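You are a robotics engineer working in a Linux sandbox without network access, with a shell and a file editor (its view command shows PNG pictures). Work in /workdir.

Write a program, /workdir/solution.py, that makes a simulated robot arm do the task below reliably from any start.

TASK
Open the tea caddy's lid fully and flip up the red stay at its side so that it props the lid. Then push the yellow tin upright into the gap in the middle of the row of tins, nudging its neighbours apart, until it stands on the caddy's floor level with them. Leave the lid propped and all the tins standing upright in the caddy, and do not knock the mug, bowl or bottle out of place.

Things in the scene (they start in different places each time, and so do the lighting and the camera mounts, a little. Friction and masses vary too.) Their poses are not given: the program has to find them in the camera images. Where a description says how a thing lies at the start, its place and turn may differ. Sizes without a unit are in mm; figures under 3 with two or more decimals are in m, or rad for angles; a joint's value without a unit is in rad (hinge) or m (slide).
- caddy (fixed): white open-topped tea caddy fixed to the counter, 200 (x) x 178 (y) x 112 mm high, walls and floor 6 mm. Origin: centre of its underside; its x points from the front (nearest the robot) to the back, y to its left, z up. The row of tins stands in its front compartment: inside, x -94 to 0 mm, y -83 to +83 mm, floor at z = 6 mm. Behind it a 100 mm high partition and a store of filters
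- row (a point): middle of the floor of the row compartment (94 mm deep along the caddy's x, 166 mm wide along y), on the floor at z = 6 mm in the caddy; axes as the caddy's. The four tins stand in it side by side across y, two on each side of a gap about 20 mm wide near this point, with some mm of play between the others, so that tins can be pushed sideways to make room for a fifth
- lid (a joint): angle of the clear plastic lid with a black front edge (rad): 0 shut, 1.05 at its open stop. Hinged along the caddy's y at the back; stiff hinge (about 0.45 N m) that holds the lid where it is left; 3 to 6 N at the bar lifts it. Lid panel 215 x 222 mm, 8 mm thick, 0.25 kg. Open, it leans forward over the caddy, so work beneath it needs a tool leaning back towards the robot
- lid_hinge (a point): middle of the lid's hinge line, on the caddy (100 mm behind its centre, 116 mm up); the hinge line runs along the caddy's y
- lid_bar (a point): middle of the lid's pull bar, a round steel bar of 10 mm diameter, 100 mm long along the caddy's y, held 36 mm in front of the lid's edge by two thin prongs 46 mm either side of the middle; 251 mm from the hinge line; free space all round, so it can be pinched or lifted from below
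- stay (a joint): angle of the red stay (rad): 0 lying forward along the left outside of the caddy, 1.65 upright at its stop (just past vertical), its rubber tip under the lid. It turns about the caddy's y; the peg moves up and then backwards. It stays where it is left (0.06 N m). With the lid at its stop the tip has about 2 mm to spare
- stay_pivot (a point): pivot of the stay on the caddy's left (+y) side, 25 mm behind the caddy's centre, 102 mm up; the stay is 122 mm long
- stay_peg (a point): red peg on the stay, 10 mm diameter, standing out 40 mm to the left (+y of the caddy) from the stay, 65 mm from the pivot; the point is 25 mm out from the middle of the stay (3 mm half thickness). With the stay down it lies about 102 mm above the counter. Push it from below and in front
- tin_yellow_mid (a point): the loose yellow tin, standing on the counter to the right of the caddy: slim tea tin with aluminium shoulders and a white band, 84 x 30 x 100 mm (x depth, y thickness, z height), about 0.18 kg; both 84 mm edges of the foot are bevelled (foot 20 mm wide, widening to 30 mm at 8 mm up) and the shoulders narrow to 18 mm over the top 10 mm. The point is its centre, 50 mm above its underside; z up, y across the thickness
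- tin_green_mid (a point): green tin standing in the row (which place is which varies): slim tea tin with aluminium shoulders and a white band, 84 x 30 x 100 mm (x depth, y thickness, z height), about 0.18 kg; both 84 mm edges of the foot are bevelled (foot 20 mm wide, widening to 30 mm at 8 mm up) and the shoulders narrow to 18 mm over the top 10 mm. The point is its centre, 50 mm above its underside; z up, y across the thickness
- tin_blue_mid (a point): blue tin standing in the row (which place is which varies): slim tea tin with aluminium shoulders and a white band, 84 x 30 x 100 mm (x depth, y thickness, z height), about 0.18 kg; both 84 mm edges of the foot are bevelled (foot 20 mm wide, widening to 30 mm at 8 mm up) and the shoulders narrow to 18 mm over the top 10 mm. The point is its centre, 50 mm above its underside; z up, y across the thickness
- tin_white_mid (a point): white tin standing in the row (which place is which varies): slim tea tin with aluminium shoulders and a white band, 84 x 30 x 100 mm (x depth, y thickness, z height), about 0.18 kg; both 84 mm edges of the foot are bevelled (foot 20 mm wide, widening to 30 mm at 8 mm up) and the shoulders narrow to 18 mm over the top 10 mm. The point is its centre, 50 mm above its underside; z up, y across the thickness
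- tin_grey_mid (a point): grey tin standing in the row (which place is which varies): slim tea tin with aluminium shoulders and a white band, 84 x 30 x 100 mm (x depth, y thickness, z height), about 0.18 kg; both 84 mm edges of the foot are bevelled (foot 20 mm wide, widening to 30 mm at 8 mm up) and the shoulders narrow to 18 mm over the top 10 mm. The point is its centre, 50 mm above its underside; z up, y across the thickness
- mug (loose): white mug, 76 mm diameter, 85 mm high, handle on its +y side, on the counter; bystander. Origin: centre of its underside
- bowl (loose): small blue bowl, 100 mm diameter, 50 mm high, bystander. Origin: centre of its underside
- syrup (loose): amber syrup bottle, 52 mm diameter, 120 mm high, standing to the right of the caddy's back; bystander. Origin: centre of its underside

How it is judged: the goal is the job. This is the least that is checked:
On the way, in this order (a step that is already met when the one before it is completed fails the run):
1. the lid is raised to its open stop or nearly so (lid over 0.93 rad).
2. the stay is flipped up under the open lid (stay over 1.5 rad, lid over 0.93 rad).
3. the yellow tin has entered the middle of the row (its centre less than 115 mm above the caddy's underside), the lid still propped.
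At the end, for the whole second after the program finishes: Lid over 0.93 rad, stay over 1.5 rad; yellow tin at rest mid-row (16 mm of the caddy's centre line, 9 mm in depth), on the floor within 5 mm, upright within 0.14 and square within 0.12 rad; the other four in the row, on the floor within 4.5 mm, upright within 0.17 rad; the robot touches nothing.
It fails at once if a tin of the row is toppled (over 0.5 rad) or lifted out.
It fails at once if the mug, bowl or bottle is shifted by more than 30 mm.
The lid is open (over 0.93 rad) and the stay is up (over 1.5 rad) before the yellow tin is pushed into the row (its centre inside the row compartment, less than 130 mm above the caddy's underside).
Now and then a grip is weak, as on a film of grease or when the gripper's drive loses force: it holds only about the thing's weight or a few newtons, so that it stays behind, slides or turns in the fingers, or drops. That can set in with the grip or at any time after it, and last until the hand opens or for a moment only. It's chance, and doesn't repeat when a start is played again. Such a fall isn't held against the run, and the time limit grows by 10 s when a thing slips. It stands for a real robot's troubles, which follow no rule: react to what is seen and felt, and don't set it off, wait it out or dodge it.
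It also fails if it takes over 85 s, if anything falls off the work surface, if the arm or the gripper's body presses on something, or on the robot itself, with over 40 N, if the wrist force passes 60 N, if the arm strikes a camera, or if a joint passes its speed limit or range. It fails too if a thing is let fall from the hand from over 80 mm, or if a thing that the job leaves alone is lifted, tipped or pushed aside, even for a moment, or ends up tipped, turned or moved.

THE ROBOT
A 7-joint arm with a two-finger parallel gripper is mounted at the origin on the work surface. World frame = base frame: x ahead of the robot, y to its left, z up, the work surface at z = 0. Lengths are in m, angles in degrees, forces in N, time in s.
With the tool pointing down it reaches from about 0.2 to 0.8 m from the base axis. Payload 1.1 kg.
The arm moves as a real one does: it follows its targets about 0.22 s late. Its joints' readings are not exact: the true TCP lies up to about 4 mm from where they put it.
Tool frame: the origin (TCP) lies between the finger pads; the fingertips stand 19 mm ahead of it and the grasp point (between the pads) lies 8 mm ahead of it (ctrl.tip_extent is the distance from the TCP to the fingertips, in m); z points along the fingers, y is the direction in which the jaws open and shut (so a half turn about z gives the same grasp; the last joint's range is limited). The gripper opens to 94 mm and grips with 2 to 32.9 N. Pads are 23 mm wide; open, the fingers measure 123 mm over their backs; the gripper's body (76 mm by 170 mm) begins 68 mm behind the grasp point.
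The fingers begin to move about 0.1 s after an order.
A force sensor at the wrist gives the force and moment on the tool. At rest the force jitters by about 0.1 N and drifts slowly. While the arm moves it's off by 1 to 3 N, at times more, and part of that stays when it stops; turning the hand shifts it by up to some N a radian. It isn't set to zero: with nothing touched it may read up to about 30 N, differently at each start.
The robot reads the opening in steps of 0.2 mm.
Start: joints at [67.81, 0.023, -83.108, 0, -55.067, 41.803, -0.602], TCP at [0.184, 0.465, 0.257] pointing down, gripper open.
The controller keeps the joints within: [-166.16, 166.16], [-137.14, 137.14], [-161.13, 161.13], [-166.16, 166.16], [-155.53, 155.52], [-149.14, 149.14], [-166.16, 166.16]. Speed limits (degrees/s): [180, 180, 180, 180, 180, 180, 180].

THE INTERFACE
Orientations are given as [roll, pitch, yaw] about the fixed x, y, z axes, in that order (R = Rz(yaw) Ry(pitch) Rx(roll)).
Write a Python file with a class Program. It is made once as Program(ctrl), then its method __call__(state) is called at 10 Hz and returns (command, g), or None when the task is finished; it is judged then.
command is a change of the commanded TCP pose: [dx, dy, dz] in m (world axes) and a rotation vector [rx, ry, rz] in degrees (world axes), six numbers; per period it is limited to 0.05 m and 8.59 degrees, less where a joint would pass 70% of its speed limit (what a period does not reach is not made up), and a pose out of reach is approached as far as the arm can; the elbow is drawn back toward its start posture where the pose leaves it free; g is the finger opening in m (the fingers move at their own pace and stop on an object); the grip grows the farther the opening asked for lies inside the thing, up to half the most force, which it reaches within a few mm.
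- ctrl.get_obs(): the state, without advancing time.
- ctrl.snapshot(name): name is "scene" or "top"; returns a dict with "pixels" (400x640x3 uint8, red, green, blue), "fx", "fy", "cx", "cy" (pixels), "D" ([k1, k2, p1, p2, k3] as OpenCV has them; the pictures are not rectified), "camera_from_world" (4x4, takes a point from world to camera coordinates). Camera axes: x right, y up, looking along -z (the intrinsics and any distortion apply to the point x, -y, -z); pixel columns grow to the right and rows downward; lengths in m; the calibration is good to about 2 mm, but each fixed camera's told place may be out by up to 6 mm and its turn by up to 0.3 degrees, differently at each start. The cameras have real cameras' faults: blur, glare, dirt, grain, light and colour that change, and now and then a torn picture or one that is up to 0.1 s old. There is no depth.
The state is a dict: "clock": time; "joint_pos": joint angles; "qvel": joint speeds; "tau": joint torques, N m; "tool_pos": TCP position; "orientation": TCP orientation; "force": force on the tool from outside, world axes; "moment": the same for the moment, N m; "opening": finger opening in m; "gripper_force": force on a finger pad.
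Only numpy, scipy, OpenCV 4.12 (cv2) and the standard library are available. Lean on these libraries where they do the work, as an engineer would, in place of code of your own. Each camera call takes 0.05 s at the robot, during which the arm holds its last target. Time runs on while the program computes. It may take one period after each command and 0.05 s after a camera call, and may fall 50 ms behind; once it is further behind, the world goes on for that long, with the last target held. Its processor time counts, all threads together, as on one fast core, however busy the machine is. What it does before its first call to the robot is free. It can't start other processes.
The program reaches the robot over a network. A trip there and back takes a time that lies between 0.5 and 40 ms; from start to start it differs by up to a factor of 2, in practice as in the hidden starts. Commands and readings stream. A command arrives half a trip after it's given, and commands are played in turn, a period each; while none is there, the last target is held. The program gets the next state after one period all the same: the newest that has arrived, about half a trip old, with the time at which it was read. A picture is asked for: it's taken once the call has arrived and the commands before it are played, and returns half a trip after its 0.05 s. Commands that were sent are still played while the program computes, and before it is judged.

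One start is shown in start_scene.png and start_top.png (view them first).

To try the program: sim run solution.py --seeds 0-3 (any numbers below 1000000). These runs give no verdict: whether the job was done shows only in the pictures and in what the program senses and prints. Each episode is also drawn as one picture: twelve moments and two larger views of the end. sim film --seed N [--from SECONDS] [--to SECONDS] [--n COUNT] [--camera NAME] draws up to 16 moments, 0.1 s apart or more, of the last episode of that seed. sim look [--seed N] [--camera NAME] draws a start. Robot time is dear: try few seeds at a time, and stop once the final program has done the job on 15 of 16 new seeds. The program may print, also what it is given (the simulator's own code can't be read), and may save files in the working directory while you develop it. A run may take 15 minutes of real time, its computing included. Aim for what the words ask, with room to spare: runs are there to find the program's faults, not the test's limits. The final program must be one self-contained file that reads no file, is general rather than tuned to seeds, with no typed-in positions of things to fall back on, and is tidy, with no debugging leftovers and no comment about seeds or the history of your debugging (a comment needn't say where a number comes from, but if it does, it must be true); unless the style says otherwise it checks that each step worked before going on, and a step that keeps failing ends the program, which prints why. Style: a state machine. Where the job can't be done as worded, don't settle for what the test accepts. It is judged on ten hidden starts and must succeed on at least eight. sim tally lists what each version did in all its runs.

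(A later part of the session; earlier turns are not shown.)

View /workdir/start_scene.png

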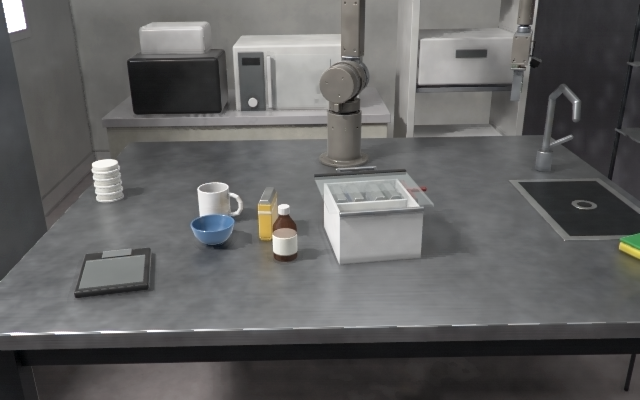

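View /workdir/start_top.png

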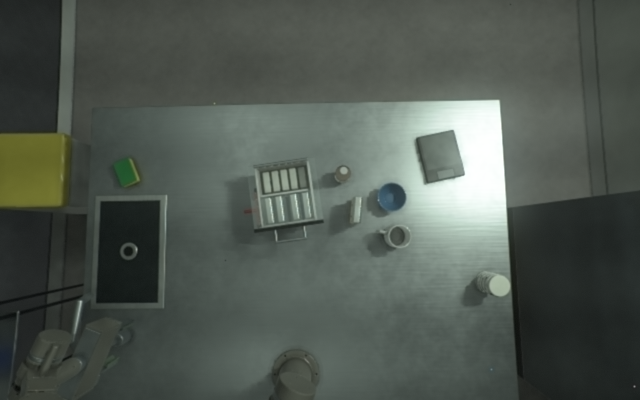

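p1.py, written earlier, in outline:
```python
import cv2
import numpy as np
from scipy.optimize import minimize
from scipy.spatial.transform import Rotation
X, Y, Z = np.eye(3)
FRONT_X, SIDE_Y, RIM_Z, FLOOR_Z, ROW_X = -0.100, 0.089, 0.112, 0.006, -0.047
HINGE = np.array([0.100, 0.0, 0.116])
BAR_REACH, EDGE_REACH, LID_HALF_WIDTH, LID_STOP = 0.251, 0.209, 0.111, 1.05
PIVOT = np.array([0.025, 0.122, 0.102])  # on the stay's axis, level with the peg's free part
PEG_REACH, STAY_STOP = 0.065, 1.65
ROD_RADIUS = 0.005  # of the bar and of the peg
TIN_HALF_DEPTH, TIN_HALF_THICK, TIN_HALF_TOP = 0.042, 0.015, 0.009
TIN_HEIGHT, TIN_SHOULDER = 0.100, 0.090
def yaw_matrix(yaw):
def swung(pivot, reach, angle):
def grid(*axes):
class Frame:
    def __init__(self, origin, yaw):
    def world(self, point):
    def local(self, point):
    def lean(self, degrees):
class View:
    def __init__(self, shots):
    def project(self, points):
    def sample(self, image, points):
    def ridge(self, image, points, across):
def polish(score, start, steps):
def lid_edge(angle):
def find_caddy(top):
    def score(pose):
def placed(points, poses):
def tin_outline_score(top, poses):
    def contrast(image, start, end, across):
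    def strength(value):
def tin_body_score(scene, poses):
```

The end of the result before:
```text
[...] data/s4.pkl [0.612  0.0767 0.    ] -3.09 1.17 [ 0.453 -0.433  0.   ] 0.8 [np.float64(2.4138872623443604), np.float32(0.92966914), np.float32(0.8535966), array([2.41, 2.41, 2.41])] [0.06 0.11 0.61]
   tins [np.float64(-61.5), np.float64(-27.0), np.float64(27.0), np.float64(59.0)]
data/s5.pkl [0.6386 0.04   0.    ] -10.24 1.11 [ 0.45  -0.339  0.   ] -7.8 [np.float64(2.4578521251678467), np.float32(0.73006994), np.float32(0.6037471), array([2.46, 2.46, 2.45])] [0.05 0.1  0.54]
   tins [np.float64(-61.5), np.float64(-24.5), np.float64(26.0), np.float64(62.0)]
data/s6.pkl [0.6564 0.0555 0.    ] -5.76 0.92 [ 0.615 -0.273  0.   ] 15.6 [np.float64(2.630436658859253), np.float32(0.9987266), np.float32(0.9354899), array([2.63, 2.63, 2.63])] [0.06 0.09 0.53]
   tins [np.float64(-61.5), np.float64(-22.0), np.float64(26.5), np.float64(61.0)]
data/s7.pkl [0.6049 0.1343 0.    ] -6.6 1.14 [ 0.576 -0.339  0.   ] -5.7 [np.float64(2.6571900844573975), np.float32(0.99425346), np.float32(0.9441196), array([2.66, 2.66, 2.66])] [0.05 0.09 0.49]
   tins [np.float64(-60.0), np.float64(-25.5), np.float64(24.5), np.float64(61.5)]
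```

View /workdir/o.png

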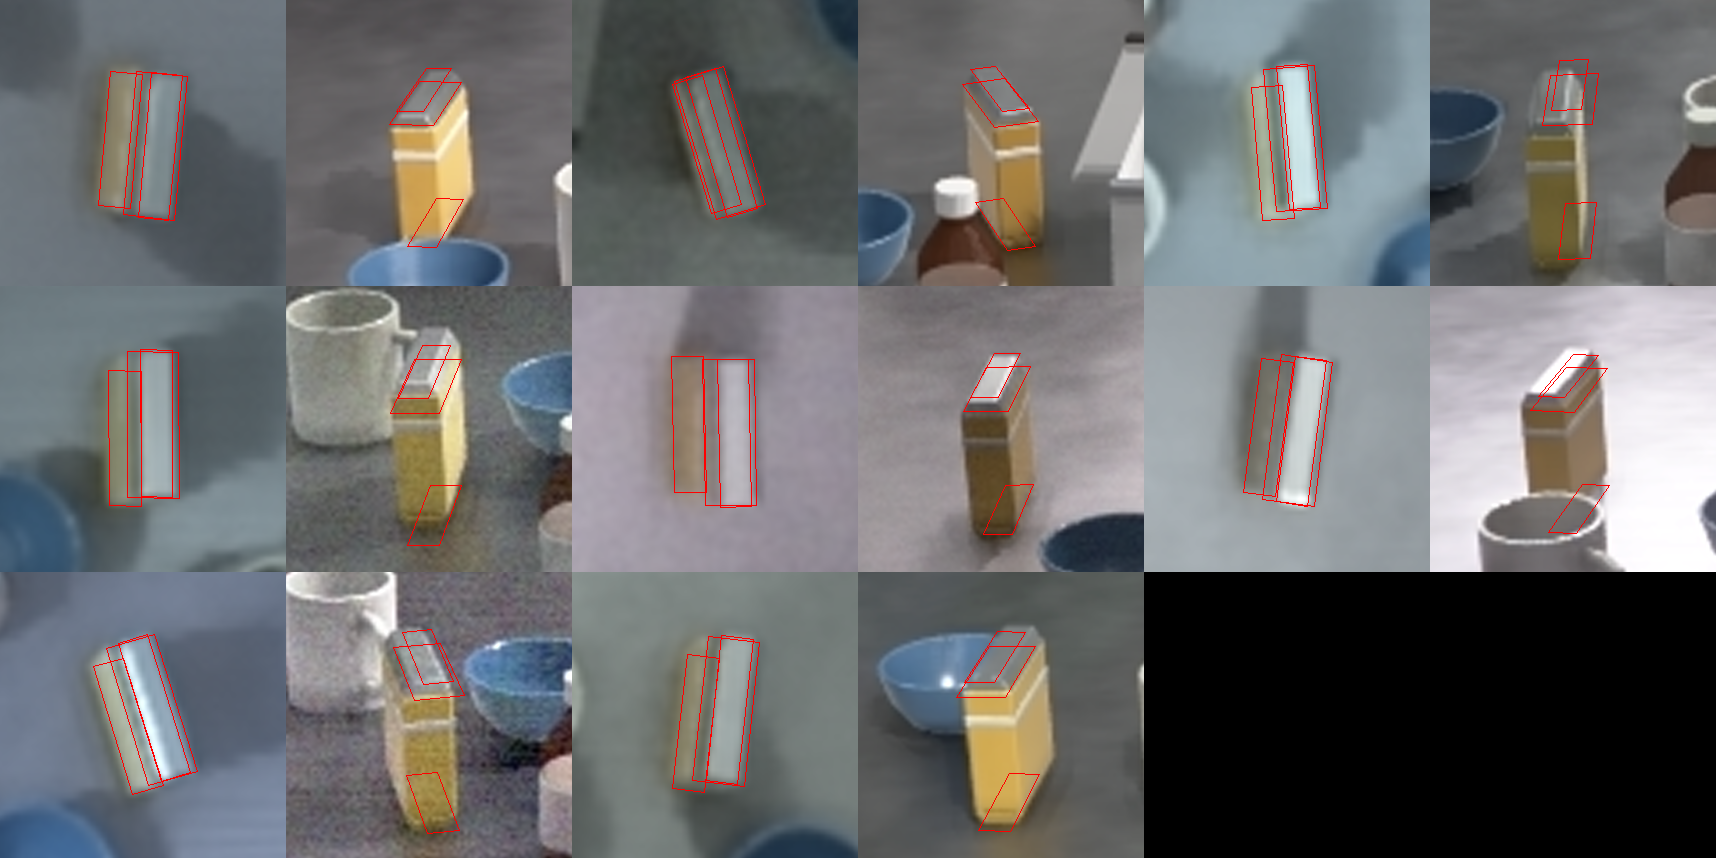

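```bash
cd /workdir; cat > p2.py <<'E'


# ---------------------------------------------------------------- motion
PERIOD=0.1
TIP, GRASP_POINT, FINGER_HALF_WIDTH, FINGER_THICK, WIDE_OPEN = 0.019, 0.008, 0.0115, 0.0145, 0.094
LEAN=35
GRIP_HEIGHT=0.074
def along(lean):
    return np.array([np.sin(np.radians(lean)),0,-np.cos(np.radians(lean))])
def upper(lean):
    return np.array([np.cos(np.radians(lean)),0,np.sin(np.radians(lean))])
def under_rod(rod, lean, depth, gap=0.0):
    return rod + (depth-TIP)*along(lean) - (FINGER_HALF_WIDTH+ROD_RADIUS+gap)*upper(lean)
TOE = TIP*along(LEAN)+FINGER_HALF_WIDTH*upper(LEAN)
HEEL = TIP*along(LEAN)-FINGER_HALF_WIDTH*upper(LEAN)
class Program:
    def __init__(self, ctrl):
        self.ctrl=ctrl; self.steps=self.run(); self.log=[]; self.pics=[]; self.grip=WIDE_OPEN; self.tag=''
    def __call__(self, state):
        self.state=state
        r=next(self.steps,None)
        self.log.append((self.tag,self.pos.copy(),state))
        if r is None:
            import pickle
            pickle.dump(dict(log=self.log,pics=self.pics,caddy=(self.caddy.origin,self.caddy.yaw)),open('data/r%d.pkl'%(self.log[0][2]['force'][0]*1e4%10000),'wb'))
            print('file',int(self.log[0][2]['force'][0]*1e4%10000))
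        return r
    def say(self,tag,*a):
        self.tag=tag; print(round(self.state['clock'],1),tag,*a)
    def look(self,name,n=3):
        shots=[self.ctrl.snapshot(name) for _ in range(n)]
        self.pics.append((self.tag,name,self.state,shots)); return View(shots)
    def step(self,pos,rot):
        command=np.r_[pos-self.pos,(rot*self.rot.inv()).as_rotvec(degrees=True)]
        self.pos,self.rot=pos,rot
        yield command,self.grip
    def wait(self,T):
        for _ in range(round(T/PERIOD)): yield from self.step(self.pos,self.rot)
    def follow(self,path,T):
        n=max(2,int(np.ceil(T/PERIOD)))
        for u in np.linspace(0,1,n+1)[1:]:
            yield from self.step(*path(u*u*(3-2*u)))
    def move(self,pos,rot=None,speed=0.2):
        p0,r0=self.pos,self.rot
        turn=np.zeros(3) if rot is None else (rot*r0.inv()).as_rotvec()
        d=np.linalg.norm(pos-p0)
        T=max(d/speed,np.linalg.norm(turn)/0.9,np.sqrt(6*d/1.0))
        yield from self.follow(lambda u:(p0+u*(pos-p0),Rotation.from_rotvec(u*turn)*r0),T)
    def settle(self):
        yield from self.wait(0.5)
        e=self.state['tool_pos']-self.pos
        r=Rotation.from_euler('xyz',self.state['orientation'],degrees=True)
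        print('   settle',(e*1000).round(1),np.degrees((r*self.rot.inv()).magnitude()).round(2),self.state['joint_pos'].round())
    def touch(self,direction,reach,limit=4.0,speed=0.012,zero=None):
        zero=self.state['force'] if zero is None else zero
        for _ in range(int(reach/speed/PERIOD)+3):
            yield from self.step(self.pos+direction*speed*PERIOD,self.rot)
            if (zero-self.state['force'])@direction>limit:
                at=self.state['tool_pos']
                yield from self.step(self.pos-direction*((self.pos-at)@direction+0.001),self.rot)
                return at
        print('NO TOUCH')
    def run(self):
        self.pos=self.state['tool_pos'].copy(); self.rot=Rotation.from_euler('xyz',self.state['orientation'],degrees=True)
        self.say('survey')
        top,scene=self.look('top'),self.look('scene')
        c,v=find_caddy(top); self.caddy=c
        tin,*w=find_tin(top,scene,c); seen=c.origin.copy()
        self.say('lid',c.origin,np.degrees(c.yaw),tin.origin,np.degrees(tin.yaw))
        self.grip=0
        bar=lambda a:swung(HINGE,BAR_REACH,a)
        yield from self.move(c.world(under_rod(bar(0),42,-0.05,0.018)),c.lean(42),0.25)
        yield from self.move(c.world(under_rod(bar(0),42,0.032,0.018)))
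        yield from self.settle()
        zero=self.state['force']
        def path(u):
            a=u*0.95; l=42-10*u
            return c.world(under_rod(bar(a),l,0.032-0.010*u,0.018*max(0,1-u*8))),c.lean(l)
        self.say('lift')
        yield from self.follow(path,3.2)
        self.say('lidstop')
        at=yield from self.touch(c.axes@np.array([np.sin(1),0,np.cos(1)]),0.05,11,0.02,zero)
        print('lid stop off',1000*(c.local(at)-under_rod(bar(1.05),32,0.022)),1000*(c.local(at)-under_rod(bar(1.05),32,0.022))@upper(32))
        self.say('leave')
        yield from self.move(self.pos+c.axes@[-0.05,0,-0.015])
        yield from self.move(c.world([-0.135,0,0.18]),c.lean(LEAN))
        yield from self.move(c.world([FRONT_X-0.015,0,0.085]-TOE))
        yield from self.settle()
        self.say('touchx')
        at=yield from self.touch(c.axes@X,0.035)
        dx=c.local(at)[0]+TOE[0]-FRONT_X; print('dx',dx*1000); c.origin+=c.axes@X*dx
        self.say('tostay')
        yield from self.move(c.world([FRONT_X-0.04,0,0.13]-TOE))
        self.grip=WIDE_OPEN
        side=Y*(WIDE_OPEN+FINGER_THICK)/2
        peg=lambda a:swung(PIVOT,PEG_REACH,a)+side
        yield from self.move(c.world(under_rod(peg(0),40,-0.07,0.01)),c.lean(40))
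        yield from self.move(c.world(under_rod(peg(0),40,0.022,0.01)))
        yield from self.settle()
        self.look('top'),self.look('scene')
        zero=self.state['force']
        self.say('stay')
        yield from self.follow(lambda u:(c.world(under_rod(peg(1.45*u),40,0.022-0.005*np.sin(np.pi*u),0.01*max(0,1-u*6))),c.lean(40)),2.0)
        self.say('staystop')
        at=yield from self.touch(c.axes@X,0.03,6,0.015,zero)
        print('stay stop off',1000*(c.local(at)-under_rod(peg(1.65),40,0.022))@upper(40))
        self.say('toy')
        yield from self.move(self.pos+c.axes@[-0.04,0,0])
        back=-Y*(WIDE_OPEN/2+FINGER_THICK)
        yield from self.move(c.world([-0.06,SIDE_Y+0.016,0.097]-HEEL-back),c.lean(LEAN))
        yield from self.settle()
        top,scene=self.look('top'),self.look('scene')
        self.say('touchy')
        at=yield from self.touch(-c.axes@Y,0.035)
        dy=c.local(at)[1]+back[1]-SIDE_Y; print('dy',dy*1000); c.origin+=c.axes@Y*dy
        yield from self.move(c.world([-0.06,SIDE_Y+0.005,0.122]-HEEL-back))
        yield from self.move(c.world([-0.06,SIDE_Y-0.008,0.120]-HEEL-back))
        yield from self.settle()
        self.say('touchz')
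        at=yield from self.touch(-Z,0.02)
        dz=c.local(at)[2]+HEEL[2]-RIM_Z; print('dz',dz*1000); c.origin+=Z*dz
        self.say('totin')
        self.grip=0.06
        yield from self.move(c.world([-0.14,0.14,0.19]))
        tin=Frame(tin.origin+c.origin-seen,tin.yaw)
        hold=GRIP_HEIGHT*Z-GRASP_POINT*along(LEAN)
        yield from self.move(c.world([-0.14,-0.1,0.2]),speed=.3)
        yield from self.move(tin.world(hold+0.08*Z),tin.lean(LEAN),.3)
        yield from self.settle()
        top,scene=self.look('top'),self.look('scene')
        yield from self.move(tin.world(hold),speed=0.1)
        yield from self.settle()
        self.say('grip')
        self.grip=0.015
        yield from self.wait(0.8)
        self.say('carry',self.state['opening'],self.state['gripper_force'])
        yield from self.move(self.pos+0.125*Z)
        yield from self.wait(.3)
        self.look('scene')
        yield from self.move(c.world([FRONT_X-TIN_HALF_DEPTH-0.03,0,0.125]+hold),c.lean(LEAN))
        yield from self.move(c.world([FRONT_X-TIN_HALF_DEPTH-0.010,0,0.03]+hold))
        yield from self.settle()
        self.look('top'),self.look('scene')
        self.say('touchtin')
        at=yield from self.touch(c.axes@X,0.025)
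        dx=c.local(at)[0]-hold[0]+TIN_HALF_DEPTH-FRONT_X; print('tin dx',dx*1000); hold=hold+dx*X
        self.say('over')
        yield from self.move(c.world([FRONT_X-TIN_HALF_DEPTH-0.008,0,0.122]+hold))
        yield from self.move(c.world([ROW_X,0,0.120]+hold))
        yield from self.settle()
        self.look('top'),self.look('scene')
        self.say('insert')
        at=yield from self.touch(-Z,0.060,20,0.025)
        yield from self.wait(.4)
        self.look('top'),self.look('scene')
        self.say('release')
        self.grip=0.05
        yield from self.wait(.6)
        yield from self.move(c.world([ROW_X,0,0.172]-HEEL))
        self.grip=0
        yield from self.wait(.6)
        self.look('top'),self.look('scene')
        self.say('press')
        at=yield from self.touch(-Z,0.08,20,0.025)
        print('top z',1000*(c.local(at)+HEEL))
        self.say('out')
        yield from self.move(c.world([-0.09,0,0.17]))
        yield from self.move(c.world([-0.17,0,0.2]))
        yield from self.settle()
        self.look('top'),self.look('scene')
        self.say('end')
E
cat p1.py p2.py > dev.py; sim run dev.py --seeds 0
```

```text
seed 0: ran (55.7 s, 0.33 s of it while the program computed)
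  peaks (forces smoothed over 0.04 s; joint_speed as a share of its limit): {'wrist_N': 28.75, 'joint_speed': 0.4}
  printed:
    0.0 survey
    0.0 lid [ 0.6225019  -0.02287739  0.        ] -11.58296891835727 [ 0.59592327 -0.32536862  0.        ] -1.0937231418363105
       settle [-0.4  0.4  0.7] 0.11 [  18.  -35. -144.  -33.  -42.   -4.   50.]
    4.2 lift
    7.5 lidstop
    lid stop off [1.06532721 0.38333293 1.08688984] 1.4794125771529982
    9.3 leave
       settle [0.5 0.4 1.6] 0.15 [  10.  -24. -132.  -19.  -40.    0.   32.]
    12.2 touchx
    dx -5.612211039571157
    13.4 tostay
       settle [-0.   1.3  1.7] 0.17 [  30.    3. -115.  -43.  -31.    8.   70.]
    16.4 stay
    19.0 staystop
    stay stop off 0.729006688993105
    20.4 toy
       settle [0.6 0.4 1.1] 0.15 [  27.    0. -109.  -30.  -36.    9.   55.]
    22.0 touchy
    dy -4.836296054749667
       settle [1.2 1.3 2.6] 0.23 [  24.   -4. -110.  -27.  -38.   10.   49.]
    26.0 touchz
    dz 1.0972789200605488
    27.1 totin
       settle [-0.4  2.5  1.1] 0.11 [-42.   7. -96.  28. -36.  16. -53.]
       settle [0.4 0.1 1.7] 0.15 [ -42.   13. -100.   33.  -33.   11.  -60.]
    32.9 grip
    33.7 carry 0.029949 16.38980269432068
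       settle [0.4 0.4 1.7] 0.16 [  11.  -32. -134.  -18.  -45.    1.   31.]
    38.4 touchtin
    tin dx -0.45662571154950204
    40.1 over
       settle [-0.7  1.2  1.3] 0.13 [   4.  -17. -113.  -11.  -41.    9.   20.]
    42.2 insert
    NO TOUCH
    45.7 release
    48.1 press
    top z [-43.28710308   1.23565577 105.3007383 ]
    51.9 out
       settle [0.5 0.7 0.2] 0.05 [  12.  -39. -127.  -15.  -51.    9.   27.]
    53.8 end
    file 4178
seed 0 drawn, picture: /workdir/pics/film_10_0.png
1 run
```

```bash
cd /workdir; cat > lg.py <<'E'
import sys,pickle,numpy as np
from p1 import *
d=pickle.load(open(f'data/r{sys.argv[1]}.pkl','rb')); c=Frame(*d['caddy']); last=None
for tag,cmd,s in d['log']:
    if tag in sys.argv[2:]:
        if tag!=last: print(tag); f0=s['force']
        print(f"{s['clock']:.1f}",(c.local(s['tool_pos'])*1000).round(1),((cmd-s['tool_pos'])@c.axes*1000).round(1),((s['force']-f0)@c.axes).round(1),round(s['opening']*1000,1),round(s['gripper_force'],1))
    last=tag
E
cat > pv.py <<'E'
import sys,pickle,numpy as np
from p1 import *
d=pickle.load(open(f'data/r{sys.argv[1]}.pkl','rb')); c=Frame(*d['caddy']); o=[]
for tag,name,st,shots in d['pics'][1:]:
    v=View(shots); ctr=v.project(c.world([-.05,0,.15])); S=3 if name=='top' else 2
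    im=cv2.warpAffine(shots[0]['pixels'],np.array([[S,0,175-S*ctr[0]],[0,S,175-S*ctr[1]]]),(350,350),flags=cv2.INTER_CUBIC)
    cv2.putText(im,tag,(5,15),0,.5,(255,0,0)); o.append(im)
while len(o)%5: o.append(o[0]*0)
cv2.imwrite('o.png',np.vstack([np.hstack(o[i:i+5]) for i in range(0,len(o),5)])[:,:,::-1])
E
python3 lg.py 4178 lift lidstop touchx stay staystop touchy touchz touchtin insert press; python3 pv.py 4178
```

View /workdir/o.png

```text
lift
4.2 [-162.8    5.1   82.9] [ 0.8 -0.3  0.3] [0. 0. 0.] 0.4 0.0
4.3 [-162.3    5.5   83.2] [ 1.1 -0.6  2.9] [-0.1 -0.  -0.4] 0.4 0.0
4.5 [-162.     5.6   83.5] [ 2.  -0.8  7.2] [-0.1  0.3 -0.5] 0.4 0.0
4.5 [-161.2    5.2   84.8] [ 3.1 -0.3 12.2] [ 0.   0.6 -0.6] 0.4 0.0
4.7 [-159.6    5.7   87.7] [ 4.  -0.9 17. ] [ 0.1  0.1 -0.5] 0.4 0.0
4.8 [-158.9    6.    91.1] [ 6.4 -1.2 22.8] [-0.3 -0.4 -0.1] 0.4 0.0
4.8 [-157.8    5.6   96. ] [ 9.1 -0.8 28.2] [ 0.1 -0.3 -0.7] 0.4 0.0
5.0 [-155.7    5.5  103. ] [ 8.  -0.6 29.6] [ 0.1  0.3 -0.4] 0.4 0.0
5.0 [-153.9    5.2  110.1] [ 7.2 -0.4 31.4] [-5.9  3.6 -2.9] 0.4 3.1
5.2 [-153.7    5.2  115.9] [ 8.5 -0.3 35.1] [-13.    4.8  -3.3] 0.4 5.2
5.2 [-153.2    5.1  123.1] [ 9.9 -0.3 37.9] [-15.5   5.   -1.5] 0.4 6.5
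5.3 [-152.4    5.2  131.2] [11.6 -0.3 40. ] [-17.4   6.2  -0.6] 0.4 7.0
5.5 [-151.2    5.2  140.5] [13.3 -0.4 41.2] [-18.8   5.6  -0.1] 0.4 7.1
5.5 [-149.5    5.2  150.3] [15.1 -0.4 42. ] [-19.4   5.6   1.5] 0.4 7.2
5.7 [-147.1    5.3  160.6] [16.7 -0.4 42.3] [-15.2   3.2   0.7] 0.4 5.8
5.8 [-143.     5.   172.5] [17.  -0.2 40.9] [-12.2   1.6   0.9] 0.4 4.7
5.8 [-139.1    5.   184. ] [18.  -0.2 39.7] [-10.4   1.3   0.1] 0.4 4.0
6.0 [-134.9    5.   195.1] [19.1 -0.2 38.4] [-8.1  1.5  0.8] 0.4 3.4
6.0 [-130.2    5.1  206.2] [20.1 -0.3 36.9] [-7.   1.1 -0.1] 0.4 2.8
6.2 [-125.1    5.2  217. ] [20.8 -0.3 35.2] [-5.   1.  -0.8] 0.4 2.1
6.2 [-119.6    5.2  227.3] [21.4 -0.4 33.3] [-2.5  0.5 -2.3] 0.4 1.4
6.3 [-114.1    5.1  236.9] [22.  -0.3 31.7] [-0.9  0.8 -2.9] 0.4 1.1
6.5 [-108.7    5.   245.8] [22.7 -0.1 30. ] [-0.6  1.3 -3.7] 0.4 1.1
6.5 [-103.3    4.8  254.2] [23.1  0.1 28.1] [-1.2  0.2 -3.8] 0.4 1.1
6.7 [-98.    4.5 261.9] [23.4  0.3 26.3] [ 0.1  1.1 -3.7] 0.4 1.1
6.8 [-92.4   4.4 269.1] [23.   0.5 24.1] [-0.4  0.7 -3.5] 0.4 1.1
6.8 [-86.5   4.3 276. ] [21.7  0.5 21.6] [ 0.3  0.8 -3. ] 0.4 1.1
7.0 [-80.5   4.3 282.5] [19.8  0.5 18.7] [-0.7  0.3 -3.5] 0.4 1.1
7.0 [-74.1   4.4 289. ] [16.7  0.4 15.1] [-0.2 -0.5 -3.3] 0.4 1.1
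7.2 [-68.6   4.5 294.4] [13.7  0.3 11.6] [-0.1  0.3 -3.1] 0.4 1.1
7.2 [-63.8   4.7 298.9] [10.5  0.2  8.5] [-0.6 -0.2 -4.3] 0.4 1.1
7.3 [-59.9   4.8 302.4] [7.1 0.  5.4] [ 0.  -0.5 -3.4] 0.4 1.1
lidstop
7.5 [-56.9   4.9 305. ] [ 5.8 -0.1  3.9] [0. 0. 0.] 0.4 1.1
7.5 [-54.8   5.  306.8] [ 5.4 -0.2  3.2] [ 0.5 -0.2 -0. ] 0.4 1.1
7.7 [-53.4   5.1 307.9] [ 5.7 -0.2  3.1] [-0.1 -0.6 -0.2] 0.4 1.1
7.8 [-52.    5.1 309. ] [ 5.9 -0.2  3.1] [-0.2 -0.5 -0. ] 0.4 1.1
7.8 [-50.3   5.1 310.2] [ 5.9 -0.3  3. ] [ 0.1 -0.6  0.3] 0.4 1.1
8.0 [-48.6   5.1 311.4] [ 5.9 -0.3  2.9] [-0.3 -0.7  0.5] 0.4 1.2
8.1 [-46.9   5.1 312.5] [ 5.9 -0.3  2.8] [-0.5 -0.6  0.3] 0.4 1.2
8.2 [-45.2   5.2 313.6] [ 5.8 -0.3  2.8] [-0.8 -1.1  0.8] 0.4 1.2
8.2 [-43.5   5.2 314.7] [ 5.8 -0.3  2.8] [-0.5 -1.2  1.1] 0.4 1.2
8.3 [-41.8   5.2 315.8] [ 5.8 -0.3  2.8] [-1.  -1.5  1.5] 0.4 1.2
8.4 [-40.1   5.2 316.9] [ 5.8 -0.4  2.8] [-1.1 -1.1  1.5] 0.4 1.2
8.6 [-38.4   5.2 317.9] [ 5.8 -0.4  2.8] [-0.8 -1.1  1.2] 0.4 1.2
8.7 [-36.7   5.2 319. ] [ 5.8 -0.4  2.9] [-0.7 -1.6  1. ] 0.4 1.2
8.8 [-35.1   5.2 320. ] [ 5.8 -0.4  2.9] [-0.5 -0.8  1.3] 0.4 1.2
8.8 [-33.4   5.2 321. ] [ 5.9 -0.4  3. ] [-1.  -0.8  0.8] 0.4 1.2
8.9 [-31.8   5.2 322. ] [ 5.9 -0.4  3.1] [-1.1 -1.2  0.8] 0.4 1.2
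9.1 [-30.9   5.2 322.3] [ 6.7 -0.4  3.8] [-5.2 -1.   1.8] 0.4 2.9
9.2 [-30.8   5.2 322.4] [ 8.3 -0.4  4.9] [-10.8  -0.9   2.5] 0.4 5.1
9.2 [-30.6   5.2 322.4] [-0.7 -0.4 -0.8] [-16.5  -1.    3.5] 0.4 7.3
touchx
12.2 [-129.3    5.3   94.5] [ 0.8 -0.5 -1.6] [0. 0. 0.] 0.4 0.0
12.3 [-129.4    5.3   94.2] [ 2.1 -0.5 -1.4] [ 0.  -0.1 -0.1] 0.4 0.0
12.4 [-129.3    5.4   93.9] [ 3.2 -0.6 -1.1] [-0.3 -0.2  0.2] 0.4 0.0
12.6 [-129.3    5.6   93. ] [ 4.4 -0.8 -0.1] [-0.1  0.1  0.3] 0.4 0.0
12.7 [-129.3    5.8   91.6] [ 5.6 -0.9  1.3] [ 0.  -0.1  0.2] 0.4 0.0
12.8 [-129.4    6.    90. ] [ 6.9 -1.1  2.9] [-0.3 -0.4  0.3] 0.4 0.0
12.8 [-128.2    6.6   90.2] [ 6.9 -1.8  2.7] [-0.4 -0.3 -0.1] 0.4 0.0
12.9 [-125.6    7.    92.1] [ 5.5 -2.2  0.8] [-0.  -0.4  0.2] 0.4 0.0
13.1 [-123.4    6.3   93.2] [ 4.5 -1.5 -0.3] [ 0.2 -0.3  0.1] 0.4 0.0
13.2 [-121.9    5.5   93.5] [ 4.2 -0.7 -0.6] [ 0.2 -0.3 -0.1] 0.4 0.0
13.2 [-120.7    5.4   93.6] [ 4.2 -0.5 -0.7] [-0.1 -0.1 -0.1] 0.4 0.0
13.3 [-120.3    5.1   93. ] [-1.  -0.2 -0.1] [-5.6  0.8  2.9] 0.4 2.8
stay
16.4 [-58.6 182.3  83.3] [ 0.5 -1.2 -0.6] [0. 0. 0.] 94.1 0.0
17.1 [-58.2 181.7  82.5] [ 0.9 -0.6  3.2] [0.4 0.3 0.2] 94.1 0.0
17.2 [-58.2 181.6  82.6] [ 2.2 -0.5  7.8] [0.4 0.  0. ] 94.1 0.0
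17.3 [-57.8 181.4  83.2] [ 3.9 -0.3 13.3] [-0.1  0.1 -0.1] 94.1 0.0
17.4 [-56.7 181.   84.9] [ 5.6  0.1 19.1] [ 0.1  0.  -0. ] 94.1 0.0
17.5 [-56.1 181.1  86.4] [ 6.5 -0.  24. ] [ 0.1  0.3 -0.6] 94.1 0.0
17.6 [-54.7 180.9  91.3] [ 6.9  0.2 25.5] [ 0.1  0.5 -1.2] 94.1 0.0
17.7 [-53.2 180.9  98.1] [ 7.9  0.1 25. ] [-5.9  1.3 -1.4] 94.1 2.5
17.8 [-52.3 180.9 104.3] [10.5  0.2 25. ] [-4.9 -0.   0.3] 93.9 2.8
17.9 [-50.4 180.8 111.1] [12.9  0.3 23.8] [-9.8  2.2  0.5] 93.9 3.6
18.0 [-47.8 180.8 117.9] [15.3  0.3 22. ] [-5.9  0.5 -0.1] 94.1 2.0
18.1 [-44.  180.9 124.9] [17.   0.2 19. ] [-4.  -0.6  0. ] 94.1 1.4
18.2 [-39.6 181.  131.9] [18.5  0.1 15.2] [-2.7 -1.6 -0.8] 94.1 1.0
18.3 [-34.2 181.4 139.8] [19.2 -0.3  9.6] [ 0.6 -0.5 -1.5] 94.1 0.7
18.4 [-28.6 181.9 146.6] [19.3 -0.8  4.3] [-1.6  0.4 -0.6] 94.1 0.0
18.5 [-23.3 181.7 149.4] [19.2 -0.6  2.4] [-1.8  0.3  0. ] 94.1 0.6
18.6 [-18.2 181.  150.4] [18.4  0.1  1.9] [-2.1  1.   0. ] 94.1 0.6
18.7 [-12.8 180.6 151.1] [16.3  0.5  1.4] [-0.9  0.  -0. ] 94.1 0.5
18.8 [ -7.4 180.8 151.9] [13.1  0.3  0.6] [-1.3  0.7  0.3] 94.1 0.5
18.9 [ -2.6 181.  152.5] [ 9.1  0.1 -0. ] [-0.8  0.2  0.1] 94.1 0.5
staystop
19.0 [  1.2 181.1 152.9] [ 6.8 -0.  -0.4] [0. 0. 0.] 94.1 0.4
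19.1 [  3.9 181.2 153.1] [ 5.6 -0.1 -0.6] [0.1 0.5 0.2] 94.1 0.4
19.2 [  5.6 181.2 153.2] [ 5.3 -0.2 -0.7] [-0.1  0.5  0.4] 94.1 0.4
19.3 [  7.1 181.3 153.3] [ 5.3 -0.2 -0.8] [-0.3  0.5  0.1] 94.1 0.4
19.4 [  8.6 181.3 153.3] [ 5.3 -0.2 -0.8] [ 0.   0.3 -0.3] 94.1 0.4
19.5 [ 10.1 181.4 153.3] [ 5.3 -0.3 -0.8] [0.1 0.7 0.2] 94.1 0.4
19.6 [ 11.6 181.4 153.3] [ 5.3 -0.3 -0.8] [ 0.4  1.  -0. ] 94.1 0.4
19.7 [ 13.1 181.4 153.3] [ 5.3 -0.3 -0.8] [ 0.2  0.7 -0.1] 94.1 0.4
19.8 [ 14.6 181.3 153.3] [ 5.3 -0.2 -0.8] [-0.1  1.   0.1] 94.1 0.4
19.9 [ 16.1 181.3 153.3] [ 5.3 -0.2 -0.7] [-0.3  0.6  0.1] 94.1 0.4
20.0 [ 17.6 181.3 153.3] [ 5.3 -0.2 -0.7] [0.3 1.  0. ] 94.1 0.4
20.1 [ 19.1 181.3 153.2] [ 5.4 -0.2 -0.7] [0.4 0.8 0. ] 94.1 0.4
20.2 [ 20.1 181.2 152.7] [ 5.8 -0.1 -0.2] [-2.8  0.8  0.5] 94.1 1.5
20.3 [ 21.  181.1 152. ] [-1.  -0.   0.5] [-5.8  1.2  0.6] 94.1 2.6
touchy
22.0 [-61.  171.8 119.2] [-0.5 -1.7 -1.1] [0. 0. 0.] 94.1 0.0
22.6 [-61.4 171.7 118.9] [-0.1 -2.8 -0.8] [ 0.1 -0.1 -0.2] 94.1 0.0
22.7 [-61.5 171.7 118.9] [ 0.  -3.9 -0.8] [ 0.2 -0.1  0. ] 94.1 0.0
22.8 [-61.8 171.7 118.9] [ 0.3 -5.2 -0.8] [ 0.4  0.2 -0.3] 94.1 0.0
22.9 [-62.3 171.7 118.9] [ 0.8 -6.3 -0.8] [-0.   0.2 -0.1] 94.1 0.0
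23.0 [-62.8 171.6 118.9] [ 1.3 -7.5 -0.8] [ 0.1 -0.2 -0.1] 94.1 0.0
23.1 [-63.1 171.2 118.9] [ 1.6 -8.3 -0.9] [-0.1  0.2 -0.2] 94.1 0.0
23.2 [-62.6 169.2 119. ] [ 1.1 -7.5 -0.9] [-0.2 -0.1 -0.1] 94.1 0.0
23.3 [-62.2 166.8 118.9] [ 0.7 -6.2 -0.8] [ 0.3  0.1 -0.2] 94.1 0.0
23.4 [-61.8 164.7 118.8] [ 0.3 -5.4 -0.8] [-0.1  0.3 -0.3] 94.1 0.0
23.5 [-61.6 163.1 118.9] [ 0.1 -5.  -0.8] [ 0.2  0.3 -0.3] 94.1 0.0
23.6 [-61.4 161.7 118.9] [-0.  -4.7 -0.8] [-0.1  0.  -0.5] 94.1 0.0
23.7 [-61.4 160.4 118.9] [-0.1 -4.6 -0.8] [ 0.   0.1 -0.3] 94.1 0.0
23.8 [-61.4 159.2 118.9] [-0.1 -4.6 -0.8] [ 0.3  0.1 -0.1] 94.1 0.0
23.9 [-61.4 158.  118.9] [-0.1 -4.6 -0.8] [ 0.5  0.1 -0.2] 94.1 0.0
24.0 [-61.4 156.8 118.9] [-0.1 -4.6 -0.8] [-0.2  0.2 -0.5] 94.1 0.0
24.1 [-61.4 155.6 118.9] [-0.1 -4.6 -0.8] [ 0.1  0.1 -0.2] 94.1 0.0
24.2 [-61.4 154.4 118.9] [-0.1 -4.6 -0.8] [ 0.6  0.  -0.2] 94.1 0.0
24.3 [-61.4 153.2 118.9] [-0.1 -4.6 -0.8] [ 0.1 -0.3  0.1] 94.1 0.0
24.4 [-61.4 152.  118.9] [-0.1 -4.6 -0.8] [-0.1 -0.3 -0.2] 94.1 0.0
24.5 [-61.4 150.8 118.9] [-0.1 -4.6 -0.8] [ 0.  -0.1 -0.1] 94.1 0.0
24.6 [-61.4 150.6 119.1] [-0.1 -5.7 -1. ] [-0.4  3.5 -0.9] 93.9 1.6
24.7 [-61.5 150.5 119.2] [-0.   1.  -1.1] [-0.5  6.5 -1.7] 93.9 3.3
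24.8 [-61.5 150.4 119.3] [0.  1.7 2.6] [ 0.2  9.1 -2.5] 93.9 4.4
24.9 [-61.6 150.4 119.4] [ 0.1  3.1 11.2] [ 1.   8.9 -3.4] 93.9 4.4
25.0 [-61.5 150.4 119.4] [ 0.   4.4 19.7] [ 2.   8.3 -3.1] 93.9 4.1
25.1 [-61.6 150.4 119.7] [ 0.1  5.1 23.3] [ 2.2 11.2 -5.8] 93.9 5.7
25.2 [-61.7 150.3 122.7] [ 0.2  1.8 19.8] [ 1.3  8.  -4.8] 93.9 4.4
25.3 [-61.8 150.2 128.9] [ 0.3 -4.4 12.7] [-0.5  5.9 -3.6] 93.9 3.2
25.4 [-61.8 149.5 133.9] [ 0.3 -7.   7.2] [ 0.3  2.8 -1.8] 93.9 1.2
25.5 [-62.7 147.5 136.8] [ 1.2 -5.   4.3] [ 0.4 -0.6 -0.7] 94.1 0.0
25.6 [-62.9 148.2 140.1] [ 1.4 -5.7  1. ] [-0.3  0.2 -0.6] 94.1 0.0
25.7 [-61.7 147.  143. ] [ 0.2 -4.5 -1.9] [-0.2  0.1  0.2] 94.1 0.0
25.8 [-60.6 145.8 144.4] [-0.9 -3.3 -3.4] [ 0.1 -0.2 -0.1] 94.1 0.0
25.9 [-60.1 145.  144.9] [-1.4 -2.5 -3.8] [ 0.3 -0.  -0. ] 94.1 0.0
touchz
26.0 [-60.6 144.  143.7] [-0.9 -1.5 -3.8] [0. 0. 0.] 94.1 0.0
26.1 [-61.  143.4 142.6] [-0.4 -0.9 -4. ] [ 0.3  0.4 -0.3] 94.1 0.0
26.2 [-61.3 143.  142. ] [-0.2 -0.5 -4.6] [-0.1  0.3  0.1] 94.1 0.0
26.3 [-61.6 142.8 141.4] [ 0.1 -0.3 -5.1] [ 0.2  0.2 -0.1] 94.1 0.0
26.4 [-61.9 142.7 140.6] [ 0.5 -0.2 -5.5] [ 0.2  0.2 -0. ] 94.1 0.0
26.5 [-62.3 142.5 139.8] [ 0.8 -0.  -5.9] [ 0.2  0.6 -0.1] 94.1 0.0
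26.6 [-62.2 143.  139.4] [ 0.7 -0.5 -6.7] [ 0.   0.6 -0.1] 94.1 0.0
26.7 [-61.8 143.5 139.1] [ 0.4 -1.  -7.6] [-0.1  0.2  0.1] 94.1 0.0
26.8 [-61.5 143.2 137.4] [-0.  -0.7 -7.2] [-0.6  0.1  0.1] 94.1 0.0
26.9 [-61.5 143.  135.2] [ 0.  -0.5 -6.1] [-0.1  0.5  0.1] 94.1 0.0
27.0 [-61.1 142.9 134.2] [-0.4 -0.4  1. ] [-3.1  0.3  6. ] 94.1 2.8
touchtin
38.4 [-156.3    0.5  112.3] [ 0.9 -0.5 -1.7] [0. 0. 0.] 29.9 16.4
39.0 [-156.4    0.4  111.4] [ 2.2 -0.4 -0.9] [-0.1  0.1 -0.1] 29.9 16.4
39.1 [-156.3    0.5  111.2] [ 3.4 -0.5 -0.7] [-0.2  0.3  0.1] 29.9 16.5
39.2 [-156.1    0.2  110.4] [ 4.3 -0.2  0.2] [-0.5  0.3 -0.3] 29.9 16.5
39.3 [-155.9   -0.5  109. ] [5.3 0.5 1.5] [-0.2  0.1 -0.1] 29.9 16.4
39.4 [-155.6   -1.   107.5] [6.2 1.  3. ] [-0.1 -0.   0.1] 29.9 16.5
39.5 [-154.3   -1.2  107.8] [6.1 1.2 2.8] [-0.7  0.1 -0.4] 29.9 16.4
39.6 [-151.8   -0.8  109.7] [4.8 0.8 0.9] [-0.1  0.4 -0. ] 29.9 16.4
39.7 [-149.8   -0.6  110.9] [ 4.   0.6 -0.3] [ 0.2  0.3 -0. ] 29.9 16.4
39.8 [-148.6   -0.3  111.2] [ 4.   0.3 -0.6] [-0.6 -0.  -0.4] 29.9 16.5
39.9 [-147.5    0.   111.2] [ 4.1 -0.  -0.6] [ 0.1  0.3 -0.1] 29.9 16.4
40.0 [-1.470e+02 -1.000e-01  1.107e+02] [-1.   0.1 -0.1] [-4.1  0.7  0.9] 29.9 16.5
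insert
42.2 [-52.9   1.  201.9] [ 0.9 -1.  -3.8] [0. 0. 0.] 29.9 16.4
42.8 [-52.    0.4 201.4] [-0.1 -0.4 -5.8] [-0.2 -0.3  0.2] 29.9 16.4
42.9 [-51.8   0.4 201.3] [-0.2 -0.4 -8.3] [-0.3 -0.2 -0. ] 29.9 16.4
43.0 [-51.5   0.6 201.1] [ -0.6  -0.6 -10.5] [-0.3 -0.2  0.2] 29.9 16.4
43.1 [-50.5   1.1 201. ] [ -1.6  -1.1 -12.9] [-0.3 -0.1 -0.1] 29.9 16.4
43.2 [-49.7   1.6 199.7] [ -2.4  -1.6 -14.2] [-0.2 -0.2  0.7] 29.9 16.4
43.3 [-50.9   1.5 195.2] [ -1.1  -1.5 -12.1] [-0.4 -0.5  0.2] 29.9 16.4
43.4 [-51.7   1.5 191.1] [ -0.3  -1.5 -10.6] [-0.2 -0.3 -0.2] 29.9 16.4
43.5 [-51.8   0.9 188.2] [ -0.3  -0.9 -10.1] [-0.1 -0.3 -0.1] 29.9 16.4
43.6 [-51.8   0.5 185.5] [ -0.3  -0.5 -10. ] [ 0.2 -0.7  0.8] 29.9 16.4
43.7 [-51.6   0.3 183.2] [ -0.4  -0.3 -10.1] [-0.3 -0.3  0.7] 29.9 16.4
43.8 [-5.170e+01  1.000e-01  1.806e+02] [ -0.4  -0.1 -10. ] [-0.3 -0.5  0.8] 29.9 16.4
43.9 [-51.8  -0.  177.9] [-0.3  0.  -9.8] [-0.2 -0.3  0.7] 29.9 16.4
44.0 [-51.7  -0.  175.4] [-0.3  0.  -9.8] [-0.  -0.4  1.1] 29.9 16.4
44.1 [-51.9  -0.2 172.7] [-0.2  0.2 -9.6] [-0.2  0.3  0.5] 29.9 16.4
44.2 [-51.9  -0.3 170.1] [-0.2  0.3 -9.6] [ 0.4 -0.1  0.3] 29.9 16.4
44.3 [-51.8  -0.3 167.7] [-0.2  0.3 -9.6] [-0.6 -0.2 -0. ] 29.9 16.4
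44.4 [-51.8  -0.4 165.2] [-0.3  0.4 -9.7] [-0.6  0.7  0.2] 29.9 16.4
44.5 [-51.8  -0.5 162.7] [-0.3  0.5 -9.7] [ 0.1 -0.2  0.3] 29.9 16.4
44.6 [-51.8  -0.6 160.2] [-0.3  0.6 -9.7] [ 0.3 -0.6  0.3] 29.9 16.4
44.7 [-51.7  -0.6 157.7] [-0.3  0.6 -9.7] [-0.2 -0.4 -0.1] 29.9 16.4
44.8 [-51.7  -0.7 155.2] [-0.3  0.7 -9.7] [-0.3 -0.   0.1] 29.9 16.4
44.9 [-51.7  -0.8 152.8] [-0.3  0.8 -9.7] [ 0.1 -0.2 -0. ] 29.9 16.4
45.0 [-51.7  -0.8 150.3] [-0.4  0.8 -9.7] [ 0.2 -0.3  0.8] 29.9 16.4
45.1 [-51.7  -0.9 147.8] [-0.4  0.9 -9.7] [-0.4 -0.6  0.7] 29.9 16.4
45.2 [-51.8  -0.6 145.2] [-0.3  0.6 -9.7] [-0.3 -1.3  0.8] 29.9 16.4
45.3 [-5.180e+01 -1.000e-01  1.428e+02] [-0.2  0.1 -7.2] [-0.1 -0.3  0.5] 29.9 16.4
45.4 [-51.9   0.3 140.3] [-0.2 -0.3 -4.7] [-0.2 -0.7  0.3] 29.9 16.4
45.5 [-52.    0.4 138.1] [-0.1 -0.4 -2.5] [-0.1 -0.9  0.1] 29.9 16.4
45.6 [-52.1   0.4 136.9] [ 0.  -0.4 -1.4] [-0.2 -0.3  0.4] 29.9 16.4
press
48.1 [-48.6   0.5 194.4] [ 0.1 -0.5 -2.7] [0. 0. 0.] 0.4 0.0
48.7 [-48.4   0.4 195. ] [-0.1 -0.4 -5.8] [-0.1 -0.   0.3] 0.4 0.0
48.8 [-48.4   0.4 195. ] [-0.1 -0.4 -8.3] [-0.2 -0.   0.3] 0.4 0.0
48.9 [-48.4   0.4 195. ] [ -0.1  -0.4 -10.8] [ 0.  -0.   0.3] 0.4 0.0
49.0 [-47.7   0.7 195.4] [ -0.8  -0.7 -13.8] [ 0.4 -0.3  0.6] 0.4 0.0
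49.1 [-47.2   1.1 195. ] [ -1.3  -1.1 -15.8] [-0.2  0.   0.8] 0.4 0.0
49.2 [-47.5   1.3 191.7] [ -0.9  -1.3 -15.1] [-0.8  0.4  0.4] 0.4 0.0
49.3 [-48.2   1.3 186.9] [ -0.3  -1.3 -12.8] [-0.   0.7  0.9] 0.4 0.0
49.4 [-48.3   0.7 182.9] [ -0.1  -0.7 -11.2] [-0.2 -0.3  0.8] 0.4 0.0
49.5 [-48.4   0.3 179.6] [ -0.1  -0.3 -10.4] [-0.2 -0.3  0.8] 0.4 0.0
49.6 [-4.830e+01  1.000e-01  1.767e+02] [ -0.1  -0.1 -10. ] [-0.1  0.1  0.5] 0.4 0.0
49.7 [-48.3  -0.  174. ] [-0.2  0.  -9.8] [ 0.  -0.3  1.1] 0.4 0.0
49.8 [-4.830e+01 -1.000e-01  1.714e+02] [-0.2  0.1 -9.7] [-0.1 -0.1  0.4] 0.4 0.0
49.9 [-48.3  -0.2 168.9] [-0.2  0.2 -9.7] [-0.1  0.3  0.2] 0.4 0.0
50.0 [-48.2  -0.3 166.3] [-0.2  0.3 -9.7] [0.1 0.2 0.4] 0.4 0.0
50.1 [-48.2  -0.4 163.8] [-0.2  0.4 -9.7] [-0.1  0.3  0.3] 0.4 0.0
50.2 [-48.2  -0.5 161.3] [-0.3  0.5 -9.7] [-0.   0.2  0.5] 0.4 0.0
50.3 [-48.2  -0.5 158.8] [-0.3  0.5 -9.7] [-0.3  0.   0.3] 0.4 0.0
50.4 [-48.2  -0.6 156.3] [-0.3  0.6 -9.7] [-0.3  0.1  0.2] 0.4 0.0
50.5 [-48.2  -0.7 153.8] [-0.3  0.7 -9.7] [-0.6 -0.   0.1] 0.4 0.0
50.6 [-48.2  -0.8 151.3] [-0.3  0.8 -9.7] [-0.5 -0.1  0.4] 0.4 0.0
50.7 [-48.1  -0.8 148.8] [-0.3  0.8 -9.7] [-0.1  0.2  0.8] 0.4 0.0
50.8 [-48.1  -0.9 146.3] [-0.3  0.9 -9.7] [-0.6  0.2  0.7] 0.4 0.0
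50.9 [-48.1  -1.  143.8] [-0.4  1.  -9.7] [-0.5  0.   0.3] 0.4 0.0
51.0 [-48.2  -0.4 141.3] [-0.3  0.4 -9.7] [-0.   0.   0.5] 0.4 0.0
51.1 [-4.830e+01  1.000e-01  1.388e+02] [-0.2 -0.1 -9.7] [-0.2 -0.1  0.3] 0.4 0.0
51.2 [-48.3   0.4 136.3] [-0.1 -0.4 -9.7] [0.  0.2 0.5] 0.4 0.0
51.3 [-48.4   0.4 133.8] [-0.1 -0.4 -9.7] [0.3 0.  0.4] 0.4 0.0
51.4 [-48.4   0.4 131.3] [-0.1 -0.4 -9.7] [0.1 0.2 0.2] 0.4 0.0
51.5 [-48.4   0.4 128.8] [-0.1 -0.4 -9.7] [-0.1 -0.2  0.3] 0.4 0.0
51.6 [-47.3   0.7 127.9] [ -1.2  -0.7 -11.2] [-3.8 -0.5  7.8] 0.4 3.7
51.7 [-46.1   1.  127.6] [ -2.4  -1.  -13.5] [-7.6 -1.1 13.9] 0.4 7.2
51.8 [-44.8   1.2 127.5] [-3.7 -1.2  1. ] [-11.1  -2.1  20.3] 0.4 10.2
```

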